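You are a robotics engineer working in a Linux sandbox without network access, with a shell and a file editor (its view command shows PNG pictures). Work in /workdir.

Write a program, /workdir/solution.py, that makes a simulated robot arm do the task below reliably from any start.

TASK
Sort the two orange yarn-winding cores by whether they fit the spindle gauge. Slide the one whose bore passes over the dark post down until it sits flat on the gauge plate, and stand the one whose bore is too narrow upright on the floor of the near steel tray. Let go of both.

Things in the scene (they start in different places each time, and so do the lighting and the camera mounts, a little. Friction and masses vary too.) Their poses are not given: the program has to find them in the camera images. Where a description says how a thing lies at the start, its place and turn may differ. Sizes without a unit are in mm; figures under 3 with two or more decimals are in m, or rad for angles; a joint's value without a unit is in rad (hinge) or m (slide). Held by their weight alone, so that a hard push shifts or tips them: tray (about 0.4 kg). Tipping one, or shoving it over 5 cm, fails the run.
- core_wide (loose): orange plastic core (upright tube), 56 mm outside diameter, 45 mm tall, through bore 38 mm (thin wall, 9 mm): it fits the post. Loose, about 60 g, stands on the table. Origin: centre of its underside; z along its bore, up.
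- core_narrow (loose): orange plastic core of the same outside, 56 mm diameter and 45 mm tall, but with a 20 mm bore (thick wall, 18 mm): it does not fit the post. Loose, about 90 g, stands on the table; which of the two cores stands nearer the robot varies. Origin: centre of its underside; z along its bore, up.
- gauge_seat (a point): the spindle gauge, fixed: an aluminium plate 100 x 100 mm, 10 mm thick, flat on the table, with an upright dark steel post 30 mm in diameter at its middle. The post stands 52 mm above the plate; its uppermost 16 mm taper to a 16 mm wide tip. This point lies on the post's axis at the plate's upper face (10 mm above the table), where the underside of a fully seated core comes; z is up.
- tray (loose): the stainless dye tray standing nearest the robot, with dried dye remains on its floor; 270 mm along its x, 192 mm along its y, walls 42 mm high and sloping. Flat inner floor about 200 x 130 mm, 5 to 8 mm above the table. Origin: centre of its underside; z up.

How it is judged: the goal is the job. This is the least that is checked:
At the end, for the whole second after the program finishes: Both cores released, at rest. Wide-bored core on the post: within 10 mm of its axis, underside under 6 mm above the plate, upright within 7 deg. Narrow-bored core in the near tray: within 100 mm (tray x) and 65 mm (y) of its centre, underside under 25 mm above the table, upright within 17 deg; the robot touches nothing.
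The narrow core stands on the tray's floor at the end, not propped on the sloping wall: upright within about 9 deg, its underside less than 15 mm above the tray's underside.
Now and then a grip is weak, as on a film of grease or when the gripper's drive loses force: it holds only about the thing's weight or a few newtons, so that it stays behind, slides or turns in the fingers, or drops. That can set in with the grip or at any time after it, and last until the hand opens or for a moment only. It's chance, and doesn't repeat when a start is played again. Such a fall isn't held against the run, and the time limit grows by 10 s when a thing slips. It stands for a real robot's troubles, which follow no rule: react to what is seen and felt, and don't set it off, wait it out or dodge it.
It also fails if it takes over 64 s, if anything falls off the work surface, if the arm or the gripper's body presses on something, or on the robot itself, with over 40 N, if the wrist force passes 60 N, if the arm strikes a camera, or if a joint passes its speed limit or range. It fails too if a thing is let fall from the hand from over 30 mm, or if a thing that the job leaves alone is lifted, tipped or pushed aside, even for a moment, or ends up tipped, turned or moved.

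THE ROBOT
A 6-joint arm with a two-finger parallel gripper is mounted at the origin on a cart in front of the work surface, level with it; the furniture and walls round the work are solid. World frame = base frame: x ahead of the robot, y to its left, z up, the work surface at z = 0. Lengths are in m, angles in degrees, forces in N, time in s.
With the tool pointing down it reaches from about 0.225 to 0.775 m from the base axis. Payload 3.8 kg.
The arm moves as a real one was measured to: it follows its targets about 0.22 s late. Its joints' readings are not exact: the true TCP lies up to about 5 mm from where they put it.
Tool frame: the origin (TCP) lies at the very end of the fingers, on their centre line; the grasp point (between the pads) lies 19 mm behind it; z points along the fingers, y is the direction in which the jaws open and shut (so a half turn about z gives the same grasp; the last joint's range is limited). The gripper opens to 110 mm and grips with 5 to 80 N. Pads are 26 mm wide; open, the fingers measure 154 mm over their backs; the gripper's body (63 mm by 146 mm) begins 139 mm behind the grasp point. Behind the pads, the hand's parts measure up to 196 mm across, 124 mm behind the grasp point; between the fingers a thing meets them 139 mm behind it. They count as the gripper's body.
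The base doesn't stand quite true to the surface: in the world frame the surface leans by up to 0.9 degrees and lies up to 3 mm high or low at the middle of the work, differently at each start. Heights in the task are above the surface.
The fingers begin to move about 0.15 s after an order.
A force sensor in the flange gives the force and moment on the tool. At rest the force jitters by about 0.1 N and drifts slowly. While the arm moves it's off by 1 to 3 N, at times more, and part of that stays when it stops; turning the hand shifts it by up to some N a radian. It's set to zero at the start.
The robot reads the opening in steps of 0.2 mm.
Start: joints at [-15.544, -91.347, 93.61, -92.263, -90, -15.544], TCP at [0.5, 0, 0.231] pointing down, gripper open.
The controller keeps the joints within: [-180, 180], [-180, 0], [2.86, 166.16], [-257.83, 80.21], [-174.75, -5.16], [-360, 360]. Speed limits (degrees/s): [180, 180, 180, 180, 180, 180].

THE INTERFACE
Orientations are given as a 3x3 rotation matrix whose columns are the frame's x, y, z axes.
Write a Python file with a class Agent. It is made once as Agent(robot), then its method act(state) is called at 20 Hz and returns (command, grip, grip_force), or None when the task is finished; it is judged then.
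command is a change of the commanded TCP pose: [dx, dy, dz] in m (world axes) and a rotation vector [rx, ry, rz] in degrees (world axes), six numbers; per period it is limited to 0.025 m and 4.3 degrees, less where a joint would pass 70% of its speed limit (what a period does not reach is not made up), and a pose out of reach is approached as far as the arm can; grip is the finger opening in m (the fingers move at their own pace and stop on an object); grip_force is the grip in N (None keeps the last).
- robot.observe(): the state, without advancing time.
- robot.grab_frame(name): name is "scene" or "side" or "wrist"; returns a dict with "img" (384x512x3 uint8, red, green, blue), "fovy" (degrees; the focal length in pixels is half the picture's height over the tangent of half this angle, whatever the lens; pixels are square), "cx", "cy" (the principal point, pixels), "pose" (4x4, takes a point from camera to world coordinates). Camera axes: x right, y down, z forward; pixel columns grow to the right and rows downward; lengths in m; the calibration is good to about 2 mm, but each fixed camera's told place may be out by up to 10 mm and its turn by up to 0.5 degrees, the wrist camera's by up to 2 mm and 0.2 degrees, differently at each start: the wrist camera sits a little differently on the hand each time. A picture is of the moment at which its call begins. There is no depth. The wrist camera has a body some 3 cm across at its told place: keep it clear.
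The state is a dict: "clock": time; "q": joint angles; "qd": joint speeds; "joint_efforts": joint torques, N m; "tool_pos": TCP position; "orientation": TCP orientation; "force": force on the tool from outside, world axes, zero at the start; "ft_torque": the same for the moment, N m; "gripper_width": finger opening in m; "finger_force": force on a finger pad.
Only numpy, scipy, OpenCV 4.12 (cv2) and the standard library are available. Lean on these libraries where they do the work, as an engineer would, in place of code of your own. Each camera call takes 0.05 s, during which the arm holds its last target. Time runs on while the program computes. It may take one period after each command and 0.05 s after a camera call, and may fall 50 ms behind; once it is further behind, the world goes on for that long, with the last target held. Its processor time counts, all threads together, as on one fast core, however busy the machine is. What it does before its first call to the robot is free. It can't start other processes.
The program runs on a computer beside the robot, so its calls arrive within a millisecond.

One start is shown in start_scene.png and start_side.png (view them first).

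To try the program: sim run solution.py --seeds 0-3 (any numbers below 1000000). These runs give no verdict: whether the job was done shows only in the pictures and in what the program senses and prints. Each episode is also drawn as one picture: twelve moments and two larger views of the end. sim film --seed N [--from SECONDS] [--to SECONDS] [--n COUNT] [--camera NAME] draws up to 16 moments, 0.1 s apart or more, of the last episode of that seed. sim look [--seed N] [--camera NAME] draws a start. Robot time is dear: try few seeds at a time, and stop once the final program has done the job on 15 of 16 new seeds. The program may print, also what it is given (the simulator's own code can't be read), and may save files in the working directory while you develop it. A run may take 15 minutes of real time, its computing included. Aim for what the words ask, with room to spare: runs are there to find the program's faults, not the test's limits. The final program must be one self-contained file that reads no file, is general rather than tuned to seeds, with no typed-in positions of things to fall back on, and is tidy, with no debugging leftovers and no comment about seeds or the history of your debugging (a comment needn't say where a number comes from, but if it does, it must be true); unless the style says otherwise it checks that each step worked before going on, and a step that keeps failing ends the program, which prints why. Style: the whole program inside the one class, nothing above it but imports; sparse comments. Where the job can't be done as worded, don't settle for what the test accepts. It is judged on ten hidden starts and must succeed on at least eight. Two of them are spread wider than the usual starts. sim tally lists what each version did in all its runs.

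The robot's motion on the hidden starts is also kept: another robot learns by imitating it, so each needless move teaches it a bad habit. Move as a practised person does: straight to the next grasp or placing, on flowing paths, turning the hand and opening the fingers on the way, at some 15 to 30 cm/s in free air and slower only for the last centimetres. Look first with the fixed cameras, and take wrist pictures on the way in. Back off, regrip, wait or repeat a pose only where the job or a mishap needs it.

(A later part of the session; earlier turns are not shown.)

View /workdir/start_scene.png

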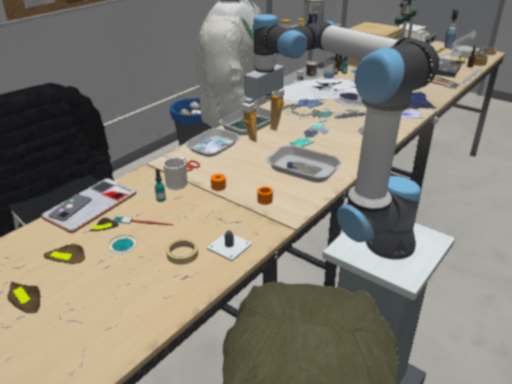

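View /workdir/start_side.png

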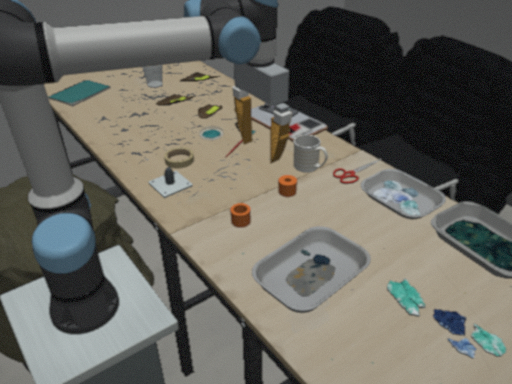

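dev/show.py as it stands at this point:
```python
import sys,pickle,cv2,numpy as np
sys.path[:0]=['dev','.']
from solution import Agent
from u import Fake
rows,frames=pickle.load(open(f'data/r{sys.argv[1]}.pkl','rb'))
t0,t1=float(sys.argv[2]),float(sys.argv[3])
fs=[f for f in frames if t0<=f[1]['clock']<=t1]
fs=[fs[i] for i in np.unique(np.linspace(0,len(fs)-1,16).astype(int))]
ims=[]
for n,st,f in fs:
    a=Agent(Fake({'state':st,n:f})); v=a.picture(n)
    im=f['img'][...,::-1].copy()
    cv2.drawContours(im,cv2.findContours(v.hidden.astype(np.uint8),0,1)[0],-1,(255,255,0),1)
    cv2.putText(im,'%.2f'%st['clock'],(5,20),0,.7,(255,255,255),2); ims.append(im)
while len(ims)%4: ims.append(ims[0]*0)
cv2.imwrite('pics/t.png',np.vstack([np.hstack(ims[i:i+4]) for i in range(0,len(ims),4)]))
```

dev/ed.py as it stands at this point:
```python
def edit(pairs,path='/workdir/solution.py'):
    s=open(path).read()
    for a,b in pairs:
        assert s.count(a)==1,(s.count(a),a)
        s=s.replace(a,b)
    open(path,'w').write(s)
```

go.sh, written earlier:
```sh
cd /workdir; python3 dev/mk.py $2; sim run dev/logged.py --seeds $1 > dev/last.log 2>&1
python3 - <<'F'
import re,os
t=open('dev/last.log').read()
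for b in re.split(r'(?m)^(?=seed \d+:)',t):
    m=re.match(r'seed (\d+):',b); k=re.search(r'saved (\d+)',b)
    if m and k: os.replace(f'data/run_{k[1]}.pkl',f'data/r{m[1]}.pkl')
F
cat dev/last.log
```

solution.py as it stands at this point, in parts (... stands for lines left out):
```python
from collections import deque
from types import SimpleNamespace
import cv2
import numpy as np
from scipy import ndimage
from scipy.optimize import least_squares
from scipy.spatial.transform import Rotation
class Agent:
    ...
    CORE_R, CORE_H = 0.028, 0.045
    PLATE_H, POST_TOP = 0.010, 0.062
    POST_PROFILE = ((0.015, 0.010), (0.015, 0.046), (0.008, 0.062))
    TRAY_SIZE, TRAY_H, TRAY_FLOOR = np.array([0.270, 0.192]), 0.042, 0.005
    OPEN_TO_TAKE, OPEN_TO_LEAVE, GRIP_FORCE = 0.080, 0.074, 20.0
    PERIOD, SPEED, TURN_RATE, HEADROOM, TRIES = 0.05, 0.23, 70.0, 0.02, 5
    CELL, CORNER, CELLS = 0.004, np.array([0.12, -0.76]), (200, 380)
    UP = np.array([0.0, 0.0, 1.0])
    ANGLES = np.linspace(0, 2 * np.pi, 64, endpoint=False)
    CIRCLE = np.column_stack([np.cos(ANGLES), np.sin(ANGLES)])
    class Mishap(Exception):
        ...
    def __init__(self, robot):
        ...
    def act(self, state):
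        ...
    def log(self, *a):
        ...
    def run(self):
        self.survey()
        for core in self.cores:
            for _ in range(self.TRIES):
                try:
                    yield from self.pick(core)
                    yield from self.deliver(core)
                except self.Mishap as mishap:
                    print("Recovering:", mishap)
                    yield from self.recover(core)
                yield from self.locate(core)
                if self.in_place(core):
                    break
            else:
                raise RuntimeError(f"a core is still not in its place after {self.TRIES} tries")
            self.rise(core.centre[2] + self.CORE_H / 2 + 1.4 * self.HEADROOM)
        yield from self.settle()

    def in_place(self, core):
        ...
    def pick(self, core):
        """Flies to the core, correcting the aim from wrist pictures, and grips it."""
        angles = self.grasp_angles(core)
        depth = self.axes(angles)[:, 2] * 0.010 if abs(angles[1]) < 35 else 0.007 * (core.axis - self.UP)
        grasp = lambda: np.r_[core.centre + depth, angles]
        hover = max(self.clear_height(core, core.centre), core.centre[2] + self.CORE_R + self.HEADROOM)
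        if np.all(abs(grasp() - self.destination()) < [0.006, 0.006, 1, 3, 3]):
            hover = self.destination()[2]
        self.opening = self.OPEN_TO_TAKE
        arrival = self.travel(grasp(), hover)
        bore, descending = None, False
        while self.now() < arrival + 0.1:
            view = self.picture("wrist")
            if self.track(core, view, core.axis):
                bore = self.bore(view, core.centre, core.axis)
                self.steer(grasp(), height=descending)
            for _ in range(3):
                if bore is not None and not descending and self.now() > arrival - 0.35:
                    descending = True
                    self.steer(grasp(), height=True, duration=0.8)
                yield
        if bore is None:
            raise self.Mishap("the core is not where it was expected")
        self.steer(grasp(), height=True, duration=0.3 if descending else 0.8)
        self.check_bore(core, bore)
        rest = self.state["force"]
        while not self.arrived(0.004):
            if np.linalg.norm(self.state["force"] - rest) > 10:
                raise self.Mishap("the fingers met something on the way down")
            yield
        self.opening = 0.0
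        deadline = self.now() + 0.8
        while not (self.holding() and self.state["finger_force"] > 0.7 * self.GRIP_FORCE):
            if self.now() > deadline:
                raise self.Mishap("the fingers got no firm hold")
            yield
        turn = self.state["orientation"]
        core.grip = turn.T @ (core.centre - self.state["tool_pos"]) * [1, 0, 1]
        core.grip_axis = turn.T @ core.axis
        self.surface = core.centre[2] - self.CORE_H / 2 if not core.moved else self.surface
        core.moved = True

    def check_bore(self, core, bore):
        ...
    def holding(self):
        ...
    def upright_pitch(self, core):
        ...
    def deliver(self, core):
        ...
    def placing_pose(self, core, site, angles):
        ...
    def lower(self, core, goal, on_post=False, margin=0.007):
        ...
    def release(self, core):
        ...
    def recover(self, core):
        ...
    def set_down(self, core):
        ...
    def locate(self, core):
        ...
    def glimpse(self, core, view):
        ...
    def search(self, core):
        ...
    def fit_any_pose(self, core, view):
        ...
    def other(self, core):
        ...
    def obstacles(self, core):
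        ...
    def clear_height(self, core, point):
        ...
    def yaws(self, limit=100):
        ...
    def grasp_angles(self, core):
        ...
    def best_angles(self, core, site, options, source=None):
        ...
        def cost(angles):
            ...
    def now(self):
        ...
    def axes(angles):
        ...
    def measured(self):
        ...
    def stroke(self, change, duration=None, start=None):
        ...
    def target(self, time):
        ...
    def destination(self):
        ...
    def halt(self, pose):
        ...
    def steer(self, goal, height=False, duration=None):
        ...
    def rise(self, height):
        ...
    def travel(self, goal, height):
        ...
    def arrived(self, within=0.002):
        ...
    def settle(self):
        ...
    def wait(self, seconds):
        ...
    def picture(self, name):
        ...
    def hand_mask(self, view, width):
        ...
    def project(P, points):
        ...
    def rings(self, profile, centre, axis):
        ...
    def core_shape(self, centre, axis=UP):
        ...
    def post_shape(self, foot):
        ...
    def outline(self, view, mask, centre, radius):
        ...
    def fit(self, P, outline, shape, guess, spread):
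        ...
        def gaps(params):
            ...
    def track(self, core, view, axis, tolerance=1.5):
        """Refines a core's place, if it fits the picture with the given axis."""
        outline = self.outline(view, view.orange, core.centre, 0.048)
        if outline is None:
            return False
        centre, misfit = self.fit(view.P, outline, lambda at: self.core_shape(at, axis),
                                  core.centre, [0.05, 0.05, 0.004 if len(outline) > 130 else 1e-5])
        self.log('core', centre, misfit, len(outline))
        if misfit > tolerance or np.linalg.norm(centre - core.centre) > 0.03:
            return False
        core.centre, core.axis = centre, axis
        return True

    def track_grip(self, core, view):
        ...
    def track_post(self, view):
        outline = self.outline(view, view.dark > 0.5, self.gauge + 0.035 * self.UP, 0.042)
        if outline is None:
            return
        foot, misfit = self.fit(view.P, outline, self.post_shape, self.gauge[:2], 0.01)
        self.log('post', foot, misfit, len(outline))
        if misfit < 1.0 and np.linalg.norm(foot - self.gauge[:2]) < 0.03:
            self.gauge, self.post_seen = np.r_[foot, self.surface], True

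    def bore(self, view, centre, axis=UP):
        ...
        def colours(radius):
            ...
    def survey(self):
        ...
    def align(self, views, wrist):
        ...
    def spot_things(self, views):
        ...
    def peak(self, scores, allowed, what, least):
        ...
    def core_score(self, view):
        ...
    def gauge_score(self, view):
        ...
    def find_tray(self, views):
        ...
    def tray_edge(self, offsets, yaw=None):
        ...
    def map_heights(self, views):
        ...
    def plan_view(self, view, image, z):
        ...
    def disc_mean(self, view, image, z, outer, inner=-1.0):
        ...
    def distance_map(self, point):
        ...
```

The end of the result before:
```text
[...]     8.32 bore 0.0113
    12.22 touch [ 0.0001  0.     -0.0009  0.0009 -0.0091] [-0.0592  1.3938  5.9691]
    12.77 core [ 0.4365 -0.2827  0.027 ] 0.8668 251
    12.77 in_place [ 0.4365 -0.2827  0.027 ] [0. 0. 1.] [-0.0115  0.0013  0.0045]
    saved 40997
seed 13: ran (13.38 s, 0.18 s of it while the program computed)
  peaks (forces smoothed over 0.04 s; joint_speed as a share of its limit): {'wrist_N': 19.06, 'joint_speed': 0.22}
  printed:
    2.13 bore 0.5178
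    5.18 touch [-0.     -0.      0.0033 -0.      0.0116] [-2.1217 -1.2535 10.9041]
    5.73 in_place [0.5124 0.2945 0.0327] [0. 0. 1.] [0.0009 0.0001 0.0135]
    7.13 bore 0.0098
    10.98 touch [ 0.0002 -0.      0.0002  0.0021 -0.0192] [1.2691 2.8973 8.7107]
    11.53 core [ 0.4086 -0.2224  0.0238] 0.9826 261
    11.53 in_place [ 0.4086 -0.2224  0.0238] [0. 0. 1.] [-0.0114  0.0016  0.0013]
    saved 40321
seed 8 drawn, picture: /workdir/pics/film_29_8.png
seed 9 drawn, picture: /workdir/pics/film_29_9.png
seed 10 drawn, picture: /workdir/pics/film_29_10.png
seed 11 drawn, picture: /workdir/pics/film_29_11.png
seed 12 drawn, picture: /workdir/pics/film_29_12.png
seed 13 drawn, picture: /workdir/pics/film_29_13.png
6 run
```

```bash
cd /workdir; sed -n '/seed 10: ran/,/seed 12: ran/p' dev/last.log | grep -E "core|post|seed"; python3 dev/show.py 11 0 8.2
```

View /workdir/pics/t.png

View /workdir/pics/film_29_10.png

```text
seed 10: ran (14.97 s, 0.17 s of it while the program computed)
    0.38 core [ 0.5457 -0.0119  0.0225] 0.3375 128
    0.57 core [ 0.5456 -0.0119  0.0225] 0.3521 128
    0.78 core [ 0.5454 -0.0118  0.0225] 0.3839 130
    0.97 core [ 0.5448 -0.0121  0.0179] 0.1748 134
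    1.18 core [ 0.5441 -0.0127  0.017 ] 0.2534 143
    1.38 core [ 0.5436 -0.0133  0.0169] 0.2976 153
    1.57 core [ 0.5435 -0.0136  0.0179] 0.3047 165
    1.77 core [ 0.5434 -0.0141  0.0182] 0.2642 179
    1.98 core [ 0.5433 -0.0147  0.0185] 0.2891 196
    4.47 post [0.435  0.3173] 0.3776 119
    4.67 post [0.436  0.3154] 0.3237 120
    4.97 post [0.4376 0.3136] 0.2764 76
    6.78 core [0.4387 0.3138 0.0333] 0.3491 241
    8.43 core [ 0.6044 -0.0833  0.0225] 0.1618 61
    8.62 core [ 0.6039 -0.0851  0.0168] 0.2702 141
    8.82 core [ 0.6032 -0.0838  0.0176] 0.2534 183
    9.03 core [ 0.603  -0.0831  0.0183] 0.2676 210
    13.12 core [ 0.4653 -0.2767  0.0225] 1.0408 251
seed 11: ran (13.86 s, 0.16 s of it while the program computed)
    0.36 core [ 0.5826 -0.0074  0.0144] 0.1492 132
    0.56 core [ 0.5827 -0.0073  0.0138] 0.1448 132
    0.76 core [ 0.583  -0.007   0.0127] 0.1432 134
    0.96 core [ 0.5832 -0.0071  0.0124] 0.15 140
    1.16 core [ 0.5833 -0.0074  0.0126] 0.1504 149
    1.36 core [ 0.5832 -0.0081  0.0122] 0.2093 162
    1.56 core [ 0.5832 -0.0086  0.0121] 0.2315 180
    3.76 post [0.4144 0.2259] 0.4351 129
    3.96 post [0.4157 0.2248] 1.0675 139
    4.16 post [0.417  0.2234] 1.3603 118
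    4.36 post [0.4187 0.2215] 0.2908 67
    6.11 core [0.42   0.2219 0.0255] 0.3872 257
    6.56 core [0.6348 0.0698 0.0225] 0.2269 75
    6.76 core [0.6353 0.069  0.0225] 0.434 95
    6.96 core [0.6413 0.0604 0.0042] 0.4916 132
    7.16 core [0.638  0.062  0.0042] 0.6357 93
    7.36 core [0.6338 0.0642 0.0042] 0.9491 122
    7.56 core [0.631  0.0687 0.0142] 0.2757 175
    12.01 core [ 0.4485 -0.1868  0.0203] 0.8183 264
seed 12: ran (14.62 s, 0.17 s of it while the program computed)
```

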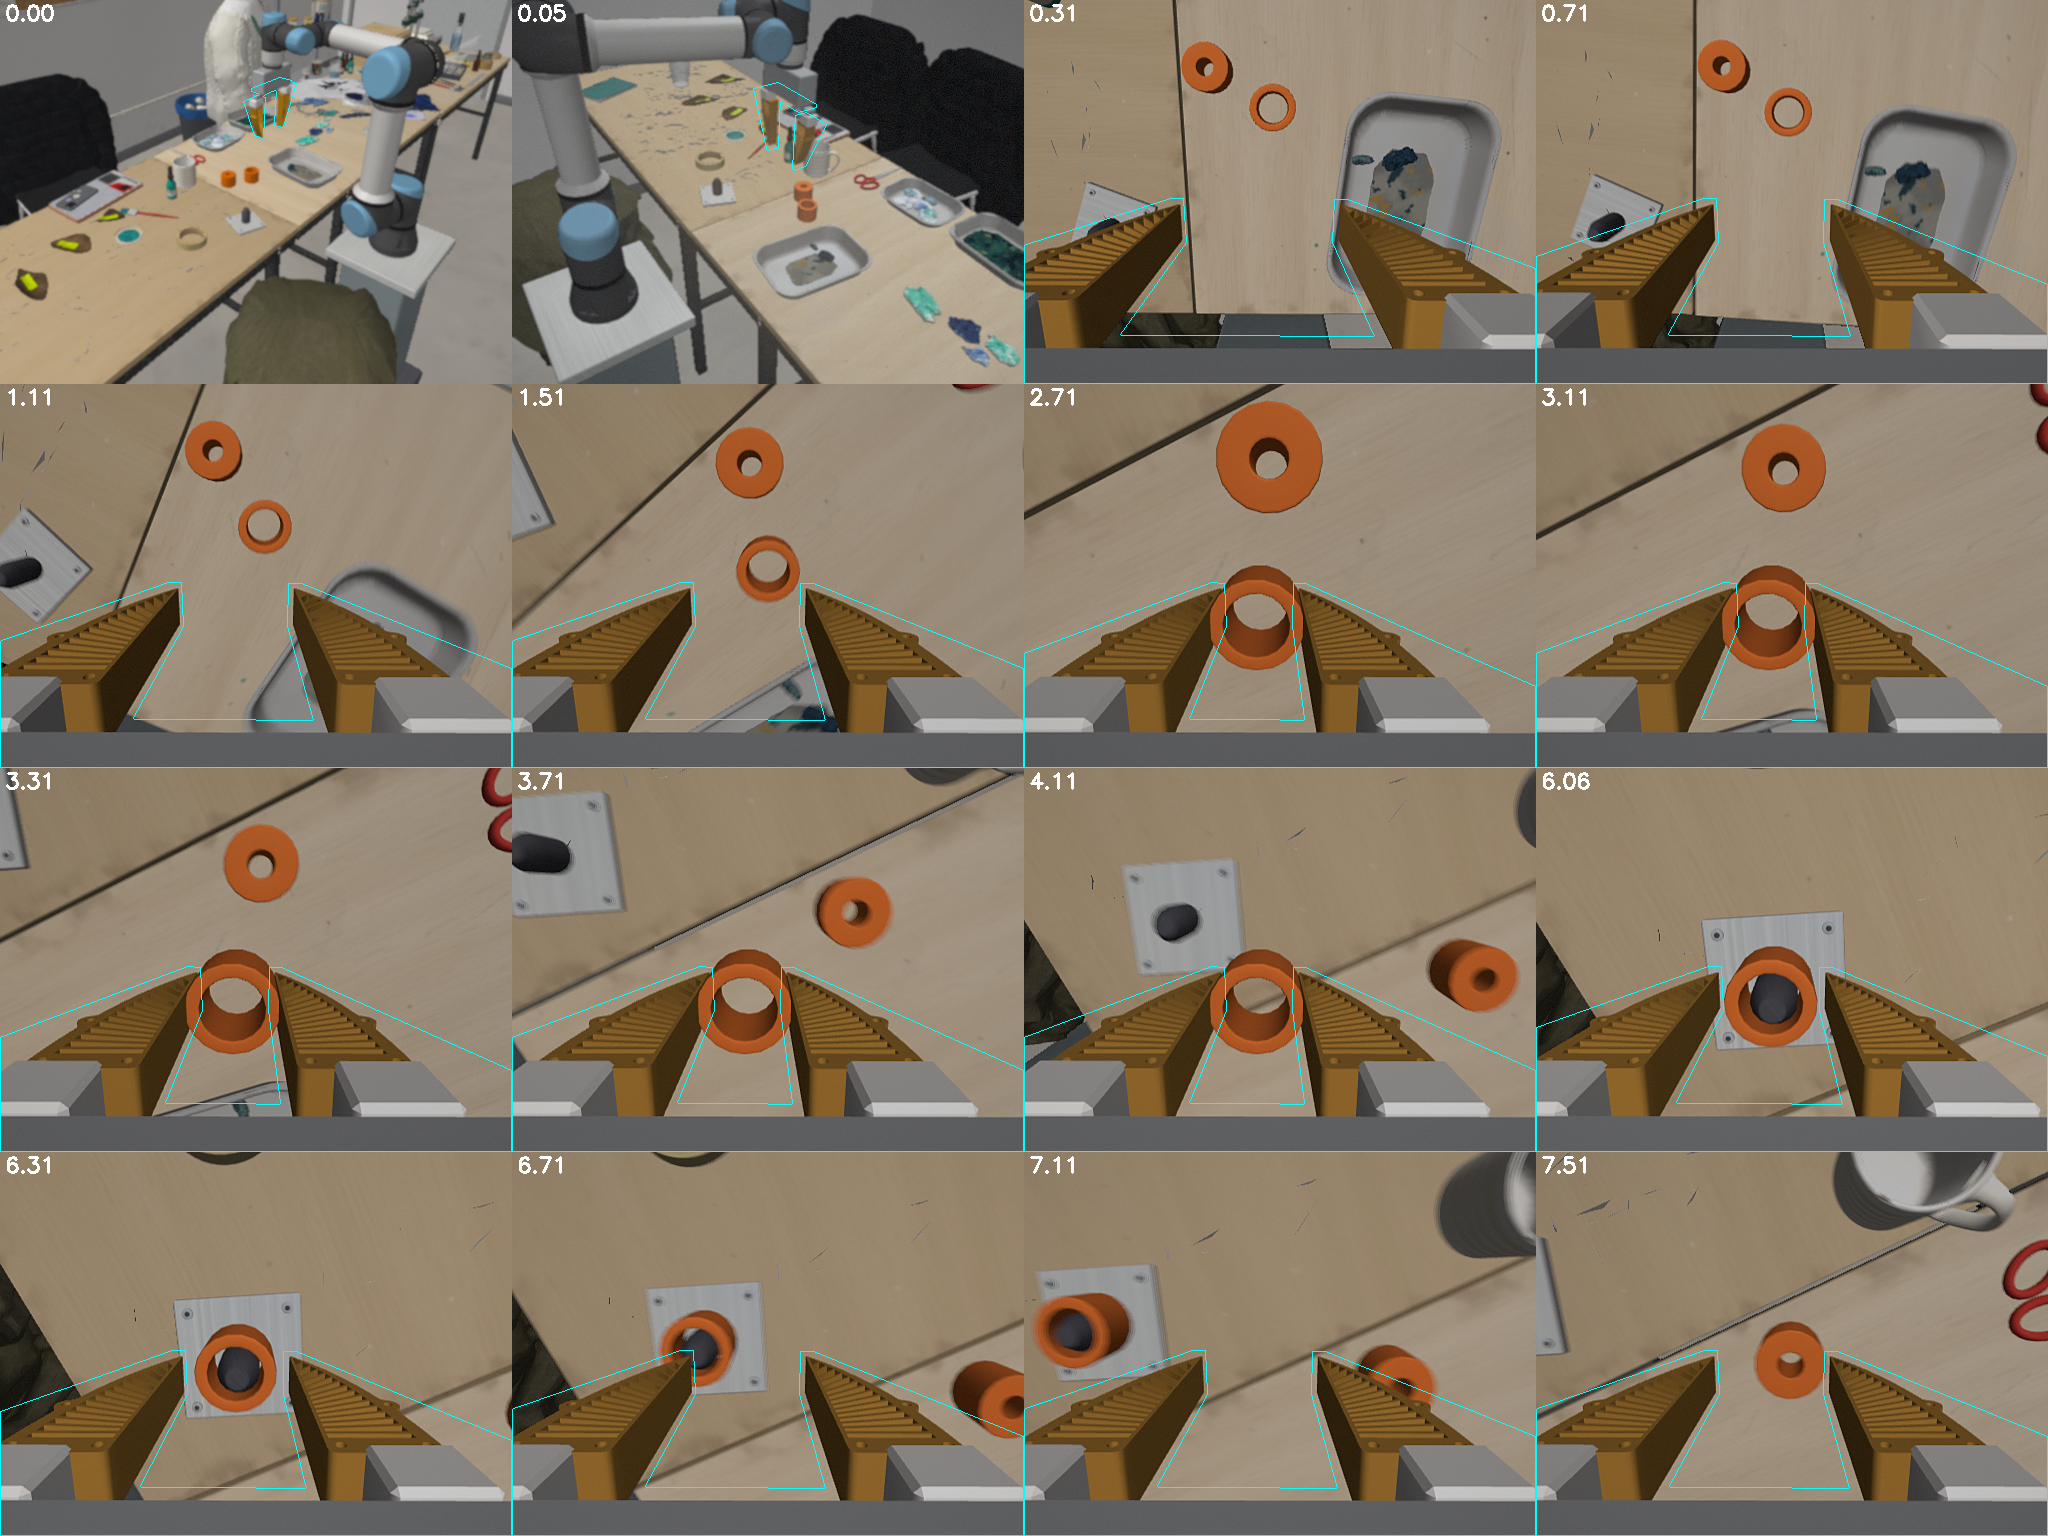

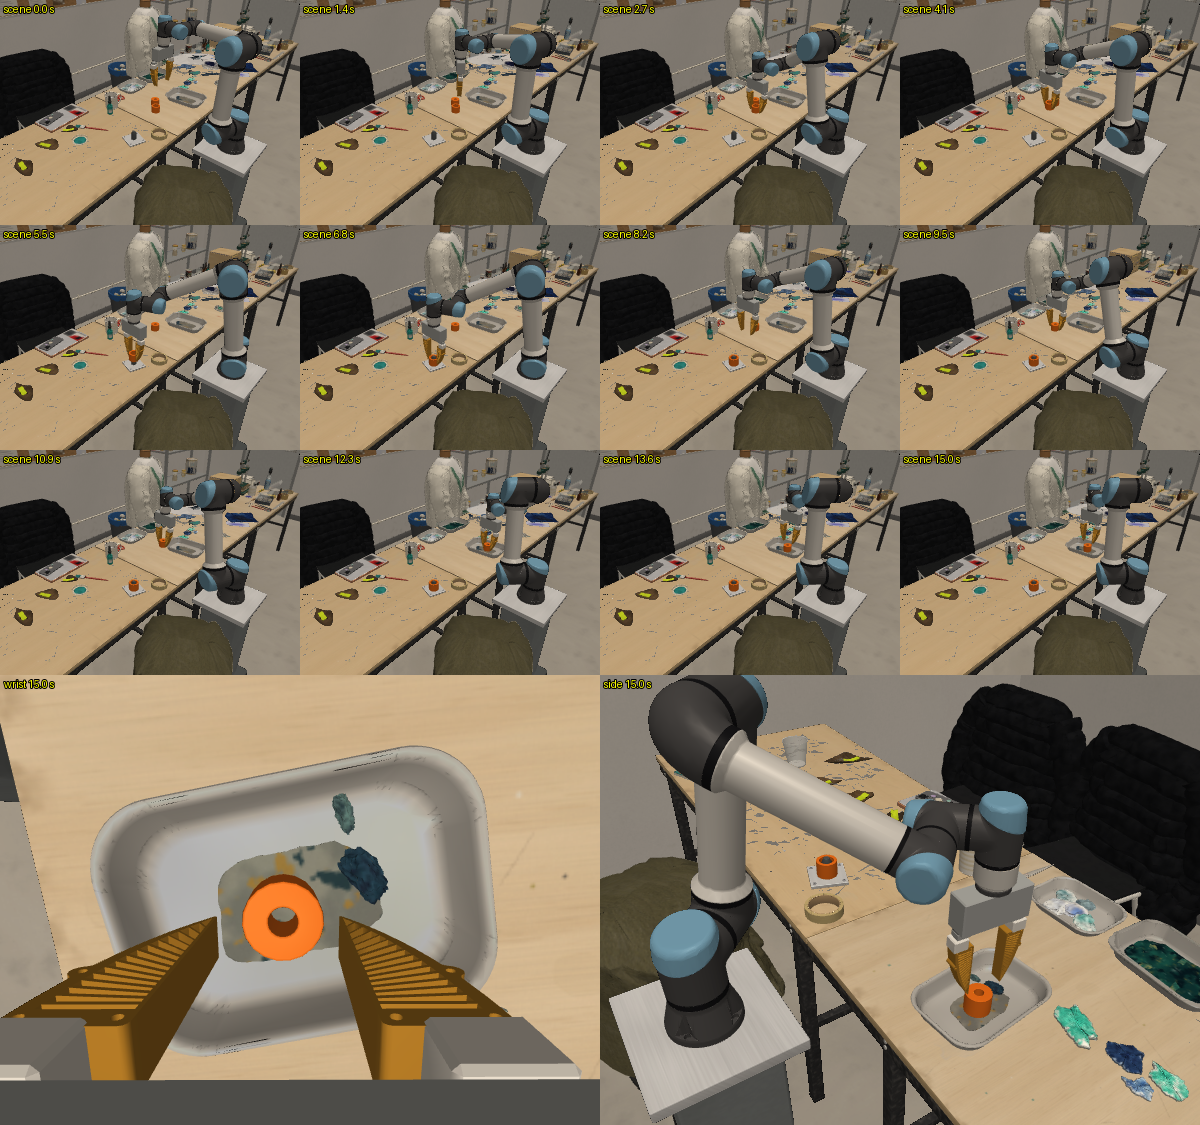

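```bash
cd /workdir; grep -E "seed .*ran|grip" dev/last.log | awk '/seed/{print;n=0;next} n++%12==1'; python3 - <<'E'
import sys; sys.path.insert(0,'dev')
from ed import edit
edit([
("""        centre, misfit = self.fit(view.P, outline, lambda at: self.core_shape(at, axis),
                                  core.centre, [0.05, 0.05, 0.004 if len(outline) > 130 else 1e-5])
""","""        # The height comes from the apparent size, which only an outline closed all round gives well.
        bearings = np.arctan2(*(outline - outline.mean(0)).T)
        closed = np.count_nonzero(np.histogram(bearings, 24, (-np.pi, np.pi))[0]) > 20
        centre, misfit = self.fit(view.P, outline, lambda at: self.core_shape(at, axis),
                                  core.centre, [0.05, 0.05, 0.004 if closed else 1e-5])
"""),
("if misfit < 1.0 and np.linalg.norm(foot","if misfit < 1.5 and np.linalg.norm(foot"),
("""        self.surface = core.centre[2] - self.CORE_H / 2 if not core.moved else self.surface
        core.moved = True
""","""        if not core.moved:
            self.surface = core.centre[2] - self.CORE_H / 2
        core.moved = True
"""),
("""        for core in self.cores:
            for _ in range(self.TRIES):
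""","""        for core in self.cores:
            core.centre[2] = self.surface + self.CORE_H / 2
            for _ in range(self.TRIES):
"""),
])
E
cat > dev/drop.py <<'E'

Logged=Agent
import json
class Agent(Logged):
    """dev only: lets go of a core for a moment at a chosen place"""
    def __init__(s,r):
        super().__init__(r); s.plan=None; s.until=None
    def act(s,st):
        out=super().act(st)
        if out is None: return None
        if s.plan is None:
            k='%05d'%int(abs(s.robot.frames[0][2]['pose'][0,3])*1e5)
            s.plan=json.load(open('/workdir/dev/plan.json'))[k]; print('plan',s.plan)
        p=st['tool_pos']
        if s.until is None and s.opening==0 and s.holding() and p[2]>.05:
            wide=not s.cores[1].moved
            if s.plan[0]=='post' and wide and np.linalg.norm(p[:2]-s.gauge[:2])<s.plan[1]: s.until=st['clock']+.15
            if s.plan[0]=='tray' and not wide and s.tray_edge(p[:2]-s.tray[:2])<s.plan[1]: s.until=st['clock']+.15
            if s.until: print('DROP',st['clock'],p)
        if s.until and st['clock']<s.until: return out[0],.0605,out[2]
        return out
E
echo '{"42302":["post",0.2],"41083":["post",0.075],"41856":["tray",0.085],"43442":["tray",0.06]}' > dev/plan.json
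bash dev/go.sh 8-11 dev/drop.py | grep -vE '^ +[0-9.]+ (core|grip|post) .* 0\.[0-6][0-9]* [0-9]+$'
```

```text
seed 8: ran (14.27 s, 0.17 s of it while the program computed)
    2.67 grip [ 0.0009  0.0009 -0.0114] 0.2599 142
    10.12 grip [-0.0009  0.0009 -0.0116] 0.2535 143
seed 9: ran (13.36 s, 0.16 s of it while the program computed)
    2.51 grip [ 0.0002 -0.0006 -0.0117] 0.2832 141
    9.61 grip [-0.0006 -0.0006 -0.0113] 0.2908 145
seed 10: ran (14.97 s, 0.17 s of it while the program computed)
    3.08 grip [ 0.0003  0.0017 -0.0114] 0.3143 147
    10.57 grip [-0.0001  0.0017 -0.011 ] 0.2972 143
seed 11: ran (13.86 s, 0.16 s of it while the program computed)
    2.76 grip [ 0.0005 -0.0005 -0.015 ] 0.3034 141
    9.36 grip [-0.0006 -0.0005 -0.0132] 0.2498 142
seed 12: ran (14.62 s, 0.17 s of it while the program computed)
    2.67 grip [ 0.0007  0.0005 -0.0103] 0.2756 140
    10.27 grip [ 0.0002  0.0005 -0.0104] 0.3116 142
seed 13: ran (13.38 s, 0.18 s of it while the program computed)
    3.03 grip [-0.     -0.0009 -0.0107] 0.2628 146
    9.43 grip [ 0.0006 -0.0009 -0.0104] 0.2893 142
seed 8: ran (18.78 s, 0.28 s of it while the program computed)
  peaks (forces smoothed over 0.04 s; joint_speed as a share of its limit): {'wrist_N': 18.39, 'joint_speed': 0.43}
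  printed:
    plan ['post', 0.2]
    1.72 bore 0.4107
    DROP 3.7167 [0.57   0.1816 0.0905]
    4.07 grip [-0.0009  0.002   0.0608] 0.9803 203
    Recovering: the core has shifted in the fingers
    4.17 grip [0.0031 0.0103 0.0234] 2.5494 119
    Recovering: the core has slipped out
    5.73 core [0.5157 0.2895 0.0425] 3.1053 186
    5.73 any [0.5102 0.2879 0.0249] [ 0.0823 -0.2784  0.9569] [0.2174 0.2174 0.2162 1.8948 0.2162 0.2164 2.9823 1.8688 3.2622]
    6.08 core [0.5157 0.2896 0.043 ] 3.05 185
    6.08 any [0.5103 0.288  0.0251] [ 0.0837 -0.2764  0.9574] [0.2309 0.2309 0.2357 1.8573 0.2357 3.0385 2.8055 1.8256 2.8051]
    6.08 in_place [0.5103 0.288  0.0251] [ 0.0837 -0.2764  0.9574] [ 0.0003 -0.0738  0.0067]
    7.53 bore 0.4348
    10.23 touch [ 0.0002  0.0002  0.0039  0.0019 -0.0169] [-1.556   0.3019 11.5239]
    10.78 in_place [0.5135 0.358  0.0308] [0. 0. 1.] [ 0.0006 -0.0003  0.0125]
    12.98 bore 0.0085
    16.38 touch [ 0.0001  0.0001  0.0024 -0.0002 -0.0115] [-0.7159  2.552   8.5578]
    16.93 core [ 0.5576 -0.2799  0.0253] 1.0252 258
    16.93 in_place [ 0.5576 -0.2799  0.0253] [0. 0. 1.] [-0.0104  0.0001  0.0028]
    saved 42302
seed 9: ran (13.67 s, 0.28 s of it while the program computed)
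  peaks (forces smoothed over 0.04 s; joint_speed as a share of its limit): {'wrist_N': 10.78, 'joint_speed': 0.29}
  printed:
    plan ['post', 0.075]
    1.52 bore 0.3572
    DROP 3.875 [0.4988 0.1928 0.0906]
    Recovering: the core has slipped out
    6.12 in_place [0.5027 0.2579 0.0285] [0. 0. 1.] [ 0.003  -0.0046  0.0103]
    8.18 bore 0.0101
    11.28 touch [ 0.      0.      0.0023  0.0002 -0.003 ] [0.1405 2.05   5.8566]
    11.82 core [ 0.5443 -0.2256  0.0251] 1.0186 253
    11.82 in_place [ 0.5443 -0.2256  0.0251] [0. 0. 1.] [-0.0117 -0.0016  0.0026]
    saved 41083
seed 10: ran (25.87 s, 0.23 s of it while the program computed)
  peaks (forces smoothed over 0.04 s; joint_speed as a share of its limit): {'wrist_N': 22.37, 'joint_speed': 0.44}
  printed:
    plan ['tray', 0.085]
    2.12 bore 0.5105
    6.03 touch [-0.0001 -0.      0.0046 -0.0003  0.0079] [-1.1381 -1.2933  8.0774]
    6.58 in_place [0.4386 0.3141 0.0333] [0. 0. 1.] [0.0009 0.0005 0.0148]
    8.97 bore 0.0184
    DROP 10.525 [ 0.5926 -0.1006  0.0667]
    10.97 grip [-0.0245 -0.0017  0.0551] 1.3517 89
    Recovering: the core has slipped out
    12.82 core [ 0.5421 -0.1388  0.0218] 3.5795 202
    12.82 any [ 0.5413 -0.1398  0.0219] [-0.0318 -0.9995  0.0066] [2.9415 0.9118 3.2124 3.1056 3.5372 0.2859 0.9509 0.2859 1.1775]
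    13.18 core [ 0.5416 -0.1389  0.0214] 3.6618 203
    13.18 any [ 0.5409 -0.1398  0.0218] [-0.0313 -0.9995  0.0072] [2.8836 0.899  3.4749 3.0698 3.5228 0.273  1.0528 0.2727 0.9365]
    13.18 in_place [ 0.5409 -0.1398  0.0218] [-0.0313 -0.9995  0.0072] [ 0.0649  0.1362 -0.0007]
    14.38 bore 0.0135
    18.48 touch [ 0.0002  0.0001  0.0017 -0.0129 -0.0307] [-0.1136 -0.1549 12.2645]
    18.93 in_place [ 0.5384 -0.0899  0.0194] [0. 0. 1.] [ 0.0624  0.1861 -0.0031]
    20.32 bore 0.02
    23.48 touch [ 0.     -0.      0.0011  0.     -0.0075] [-0.7156  1.6341  7.5763]
    24.02 core [ 0.4649 -0.2766  0.0225] 1.0631 246
    24.02 in_place [ 0.4649 -0.2766  0.0225] [0. 0. 1.] [-0.0111 -0.0006 -0.    ]
    saved 41856
seed 11: ran (28.56 s, 0.36 s of it while the program computed)
  peaks (forces smoothed over 0.04 s; joint_speed as a share of its limit): {'wrist_N': 28.55, 'joint_speed': 0.54}
  printed:
    plan ['tray', 0.06]
    1.75 bore 0.5443
    4.00 post [0.4157 0.2248] 1.1033 139
    4.20 post [0.4171 0.2234] 1.3153 117
    5.60 touch [ 0.0001  0.      0.0022 -0.0005 -0.0031] [-3.6912 -1.2294 15.8331]
    6.15 in_place [0.4199 0.2219 0.0256] [0. 0. 1.] [0.0012 0.0005 0.0134]
    7.00 core [0.6375 0.0646 0.0121] 0.9229 132
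    7.20 core [0.6355 0.0654 0.0121] 1.1229 93
    7.75 bore 0.007
    DROP 9.9 [ 0.5491 -0.047   0.067 ]
    Recovering: the core has shifted in the fingers
    10.30 grip [-0.0069  0.0041  0.0229] 3.1163 161
    Recovering: the core has slipped out
    12.20 core [ 0.4439 -0.1614  0.0221] 4.2085 169
    12.25 any [ 0.4427 -0.1619  0.0237] [-0.4427  0.8966  0.0124] [4.0785 3.9902 1.6968 4.1045 1.6107 0.3121 1.7347 0.3104 1.4904]
    12.66 core [ 0.4463 -0.1602  0.0259] 3.7961 172
    12.66 any [ 0.4457 -0.1609  0.0253] [-0.4525  0.8911  0.0337] [3.7793 3.6025 3.6536 3.8368 1.3502 0.3014 1.4952 0.3014 1.9418]
    13.01 core [ 0.4427 -0.1615  0.0215] 4.4488 167
    13.01 any [ 0.4417 -0.1621  0.0228] [-0.4503  0.8929  0.0021] [4.3779 2.159  4.2184 4.1672 4.0984 0.2847 1.902  0.2873 1.5941]
    13.41 core [ 0.4419 -0.1617  0.0199] 4.4833 167
    13.41 any [ 0.4408 -0.1622  0.022 ] [ 0.4498 -0.8931  0.0023] [4.2425 4.3237 4.4545 4.2574 1.6691 0.2905 1.9179 0.2882 2.7251]
    13.41 in_place [ 0.4408 -0.1622  0.022 ] [ 0.4498 -0.8931  0.0023] [-0.0192  0.0258 -0.0005]
    14.81 bore 0.0288
    19.91 touch [-0.001  -0.0015  0.0036 -3.1611 -2.3021] [-0.2969  0.283   5.2378]
    20.36 in_place [ 0.4605 -0.0083  0.0166] [0. 0. 1.] [ 0.0005  0.1797 -0.0059]
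    21.76 bore 0.0103
    25.81 touch [-0.0009 -0.0016  0.0022 -2.0435 -2.329 ] [0.0701 1.669  5.966 ]
    26.36 in_place [ 0.4478 -0.1872  0.0203] [0. 0. 1.] [-0.0122  0.0008 -0.0022]
    saved 43442
seed 8 drawn, picture: /workdir/pics/film_33_8.png
seed 9 drawn, picture: /workdir/pics/film_33_9.png
seed 10 drawn, picture: /workdir/pics/film_33_10.png
seed 11 drawn, picture: /workdir/pics/film_33_11.png
4 run
```

```bash
cd /workdir; sim film --seed 11 --from 10 --to 22 --n 16 --camera side; sim film --seed 10 --from 10.5 --to 20 --n 16 --camera side; python3 - <<'E'
import pickle,numpy as np
np.set_printoptions(precision=3,suppress=True,linewidth=200)
from scipy.spatial.transform import Rotation as R
rows,_=pickle.load(open('data/r11.pkl','rb'))
for st,sent,op in rows[::5]:
    if 13<st['clock']<21: print('%.2f'%st['clock'],sent,st['tool_pos'],R.from_matrix(st['orientation']*[-1,1,-1]).as_euler('ZYX',degrees=True).round(1),st['q'].round(0),st['force'].round(1))
E
```

```text
picture: /workdir/pics/part_0_11.png
picture: /workdir/pics/part_1_10.png
13.21 [ 0.407 -0.187  0.12  65.     0.   ] [ 0.407 -0.187  0.12 ] [65.  0. -0.] [ -42.  -96.  114. -109.  -90. -107.] [3.3 0.9 0.1]
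13.61 [ 0.411 -0.184  0.114 71.221  5.419] [ 0.407 -0.187  0.12 ] [65.3  0.2 -0. ] [ -42.  -96.  114. -109.  -90. -107.] [2.1 0.4 0.3]
13.96 [ 0.421 -0.174  0.1   85.994 18.289] [ 0.412 -0.182  0.111] [73.3  7.2 -0.1] [ -36.  -95.  116. -113.  -97. -109.] [3.5 1.4 0. ]
14.31 [  0.43   -0.166   0.084 101.828  32.083] [ 0.423 -0.174  0.095] [89.1 20.9 -0.3] [ -25.  -95.  124. -128. -109. -116.] [ 3.5  5.3 -1.2]
14.61 [  0.44   -0.158   0.05  116.731  45.066] [ 0.433 -0.166  0.081] [102.9  32.9  -0.4] [ -18.  -94.  134. -149. -118. -126.] [2.8 7.4 0.6]
14.91 [  0.441  -0.159   0.026 116.731  45.066] [ 0.44  -0.161  0.057] [112.3  41.2  -0.3] [ -15.  -88.  143. -173. -122. -135.] [ 1.2  7.9 -1.3]
15.16 [  0.441  -0.159   0.019 116.731  45.066] [ 0.44  -0.161  0.036] [113.8  42.5  -0.2] [ -14.  -83.  145. -182. -122. -137.] [ 1.1  7.1 -0.7]
15.41 [  0.441  -0.159   0.019 116.731  45.066] [ 0.44  -0.161  0.027] [113.9  42.7  -0.2] [ -14.  -81.  146. -185. -122. -137.] [ 1.3  7.1 -0.6]
15.66 [  0.441  -0.159   0.019 116.731  45.066] [ 0.44  -0.161  0.026] [114.   42.7  -0.2] [ -14.  -81.  146. -185. -122. -137.] [ 1.7  7.  -0.6]
15.91 [  0.441  -0.159   0.019 116.731  45.066] [ 0.44  -0.161  0.026] [114.   42.7  -0.2] [ -14.  -81.  146. -185. -122. -137.] [ 1.6  7.  -0.6]
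16.16 [  0.441  -0.159   0.02  116.731  45.066] [ 0.44  -0.161  0.026] [114.   42.7  -0.2] [ -14.  -81.  146. -185. -122. -137.] [-2.   3.2 -0.5]
16.41 [  0.441  -0.159   0.054 116.731  45.066] [ 0.44  -0.161  0.03 ] [114.   42.7  -0.1] [ -14.  -81.  145. -184. -122. -137.] [ 1.5  7.7 -3. ]
16.66 [  0.441  -0.155   0.093 116.731  42.729] [ 0.441 -0.161  0.06 ] [114.   42.6  -0.2] [ -14.  -88.  144. -176. -122. -137.] [ 0.9  7.1 -2.1]
16.91 [  0.444  -0.136   0.097 116.731  30.917] [ 0.442 -0.156  0.094] [114.2  39.6   0. ] [ -15.  -95.  140. -163. -120. -137.] [ 1.7  7.2 -0.8]
17.16 [  0.448  -0.103   0.097 116.731  11.755] [ 0.445 -0.138  0.101] [114.7  28.5   0.8] [ -19.  -99.  132. -144. -111. -137.] [ 2.2  4.6 -0.6]
17.41 [  0.452  -0.068   0.097 116.731  -9.245] [ 0.448 -0.108  0.1  ] [115.1  10.4   1.7] [ -24.  -96.  120. -121.  -98. -140.] [2.7 4.5 1. ]
17.66 [  0.457  -0.033   0.097 116.731 -30.245] [ 0.451 -0.072  0.1  ] [115.1 -10.2   2.5] [ -29.  -87.  107. -100.  -86. -145.] [ 3.5  0.3 -0.9]
17.91 [  0.459  -0.01    0.097 116.731 -43.766] [ 0.454 -0.037  0.102] [114.7 -30.5   3.2] [ -32.  -76.   96.  -82.  -77. -151.] [ 4.2  0.6 -0.3]
18.16 [  0.46   -0.004   0.09  116.731 -47.417] [ 0.457 -0.015  0.103] [114.  -44.2   3.8] [ -34.  -68.   89.  -70.  -72. -156.] [ 4.7 -1.2 -3.2]
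18.41 [  0.46   -0.004   0.068 116.731 -47.417] [ 0.459 -0.007  0.096] [113.7 -48.9   4. ] [ -34.  -64.   88.  -67.  -70. -158.] [ 5.2 -0.8 -2.6]
18.66 [  0.46   -0.004   0.043 116.731 -47.417] [ 0.459 -0.006  0.076] [113.6 -49.6   4.1] [ -34.  -63.   89.  -70.  -70. -158.] [ 5.3 -0.2 -3.4]
18.91 [  0.46   -0.004   0.031 116.731 -47.417] [ 0.459 -0.006  0.052] [113.6 -49.7   4.1] [ -34.  -61.   90.  -73.  -70. -158.] [ 5.9 -0.1 -3. ]
19.16 [  0.46   -0.004   0.027 116.731 -47.417] [ 0.459 -0.006  0.04 ] [113.6 -49.7   4.1] [ -34.  -60.   91.  -74.  -70. -158.] [ 5.2 -0.  -3.1]
19.41 [  0.46   -0.004   0.021 116.731 -47.417] [ 0.459 -0.006  0.034] [113.6 -49.7   4.1] [ -34.  -60.   91.  -75.  -70. -158.] [ 4.8  0.  -3.1]
19.66 [  0.46   -0.004   0.016 116.731 -47.417] [ 0.459 -0.006  0.029] [113.6 -49.7   4.1] [ -34.  -60.   92.  -75.  -70. -158.] [ 5.3 -0.6 -3.1]
19.91 [  0.459  -0.006   0.025 116.731 -47.417] [ 0.459 -0.006  0.024] [113.6 -49.7   4.1] [ -34.  -59.   92.  -76.  -70. -158.] [ 4.8 -0.4  2.2]
20.16 [  0.459  -0.006   0.025 116.731 -47.417] [ 0.459 -0.007  0.028] [113.6 -49.7   4.1] [ -34.  -60.   92.  -76.  -70. -158.] [ 5.6 -0.4 -2.8]
20.51 [  0.459  -0.006   0.04  116.731 -47.417] [ 0.458 -0.007  0.032] [113.6 -49.7   4.1] [ -34.  -60.   92.  -75.  -70. -158.] [ 5.  -0.5 -3.3]
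20.86 [  0.459  -0.006   0.065 116.731 -39.241] [ 0.458 -0.008  0.057] [113.6 -49.2   4. ] [ -34.  -62.   90.  -72.  -70. -158.] [ 4.8 -1.1 -1.7]
```

View /workdir/pics/part_0_11.png

View /workdir/pics/part_1_10.png

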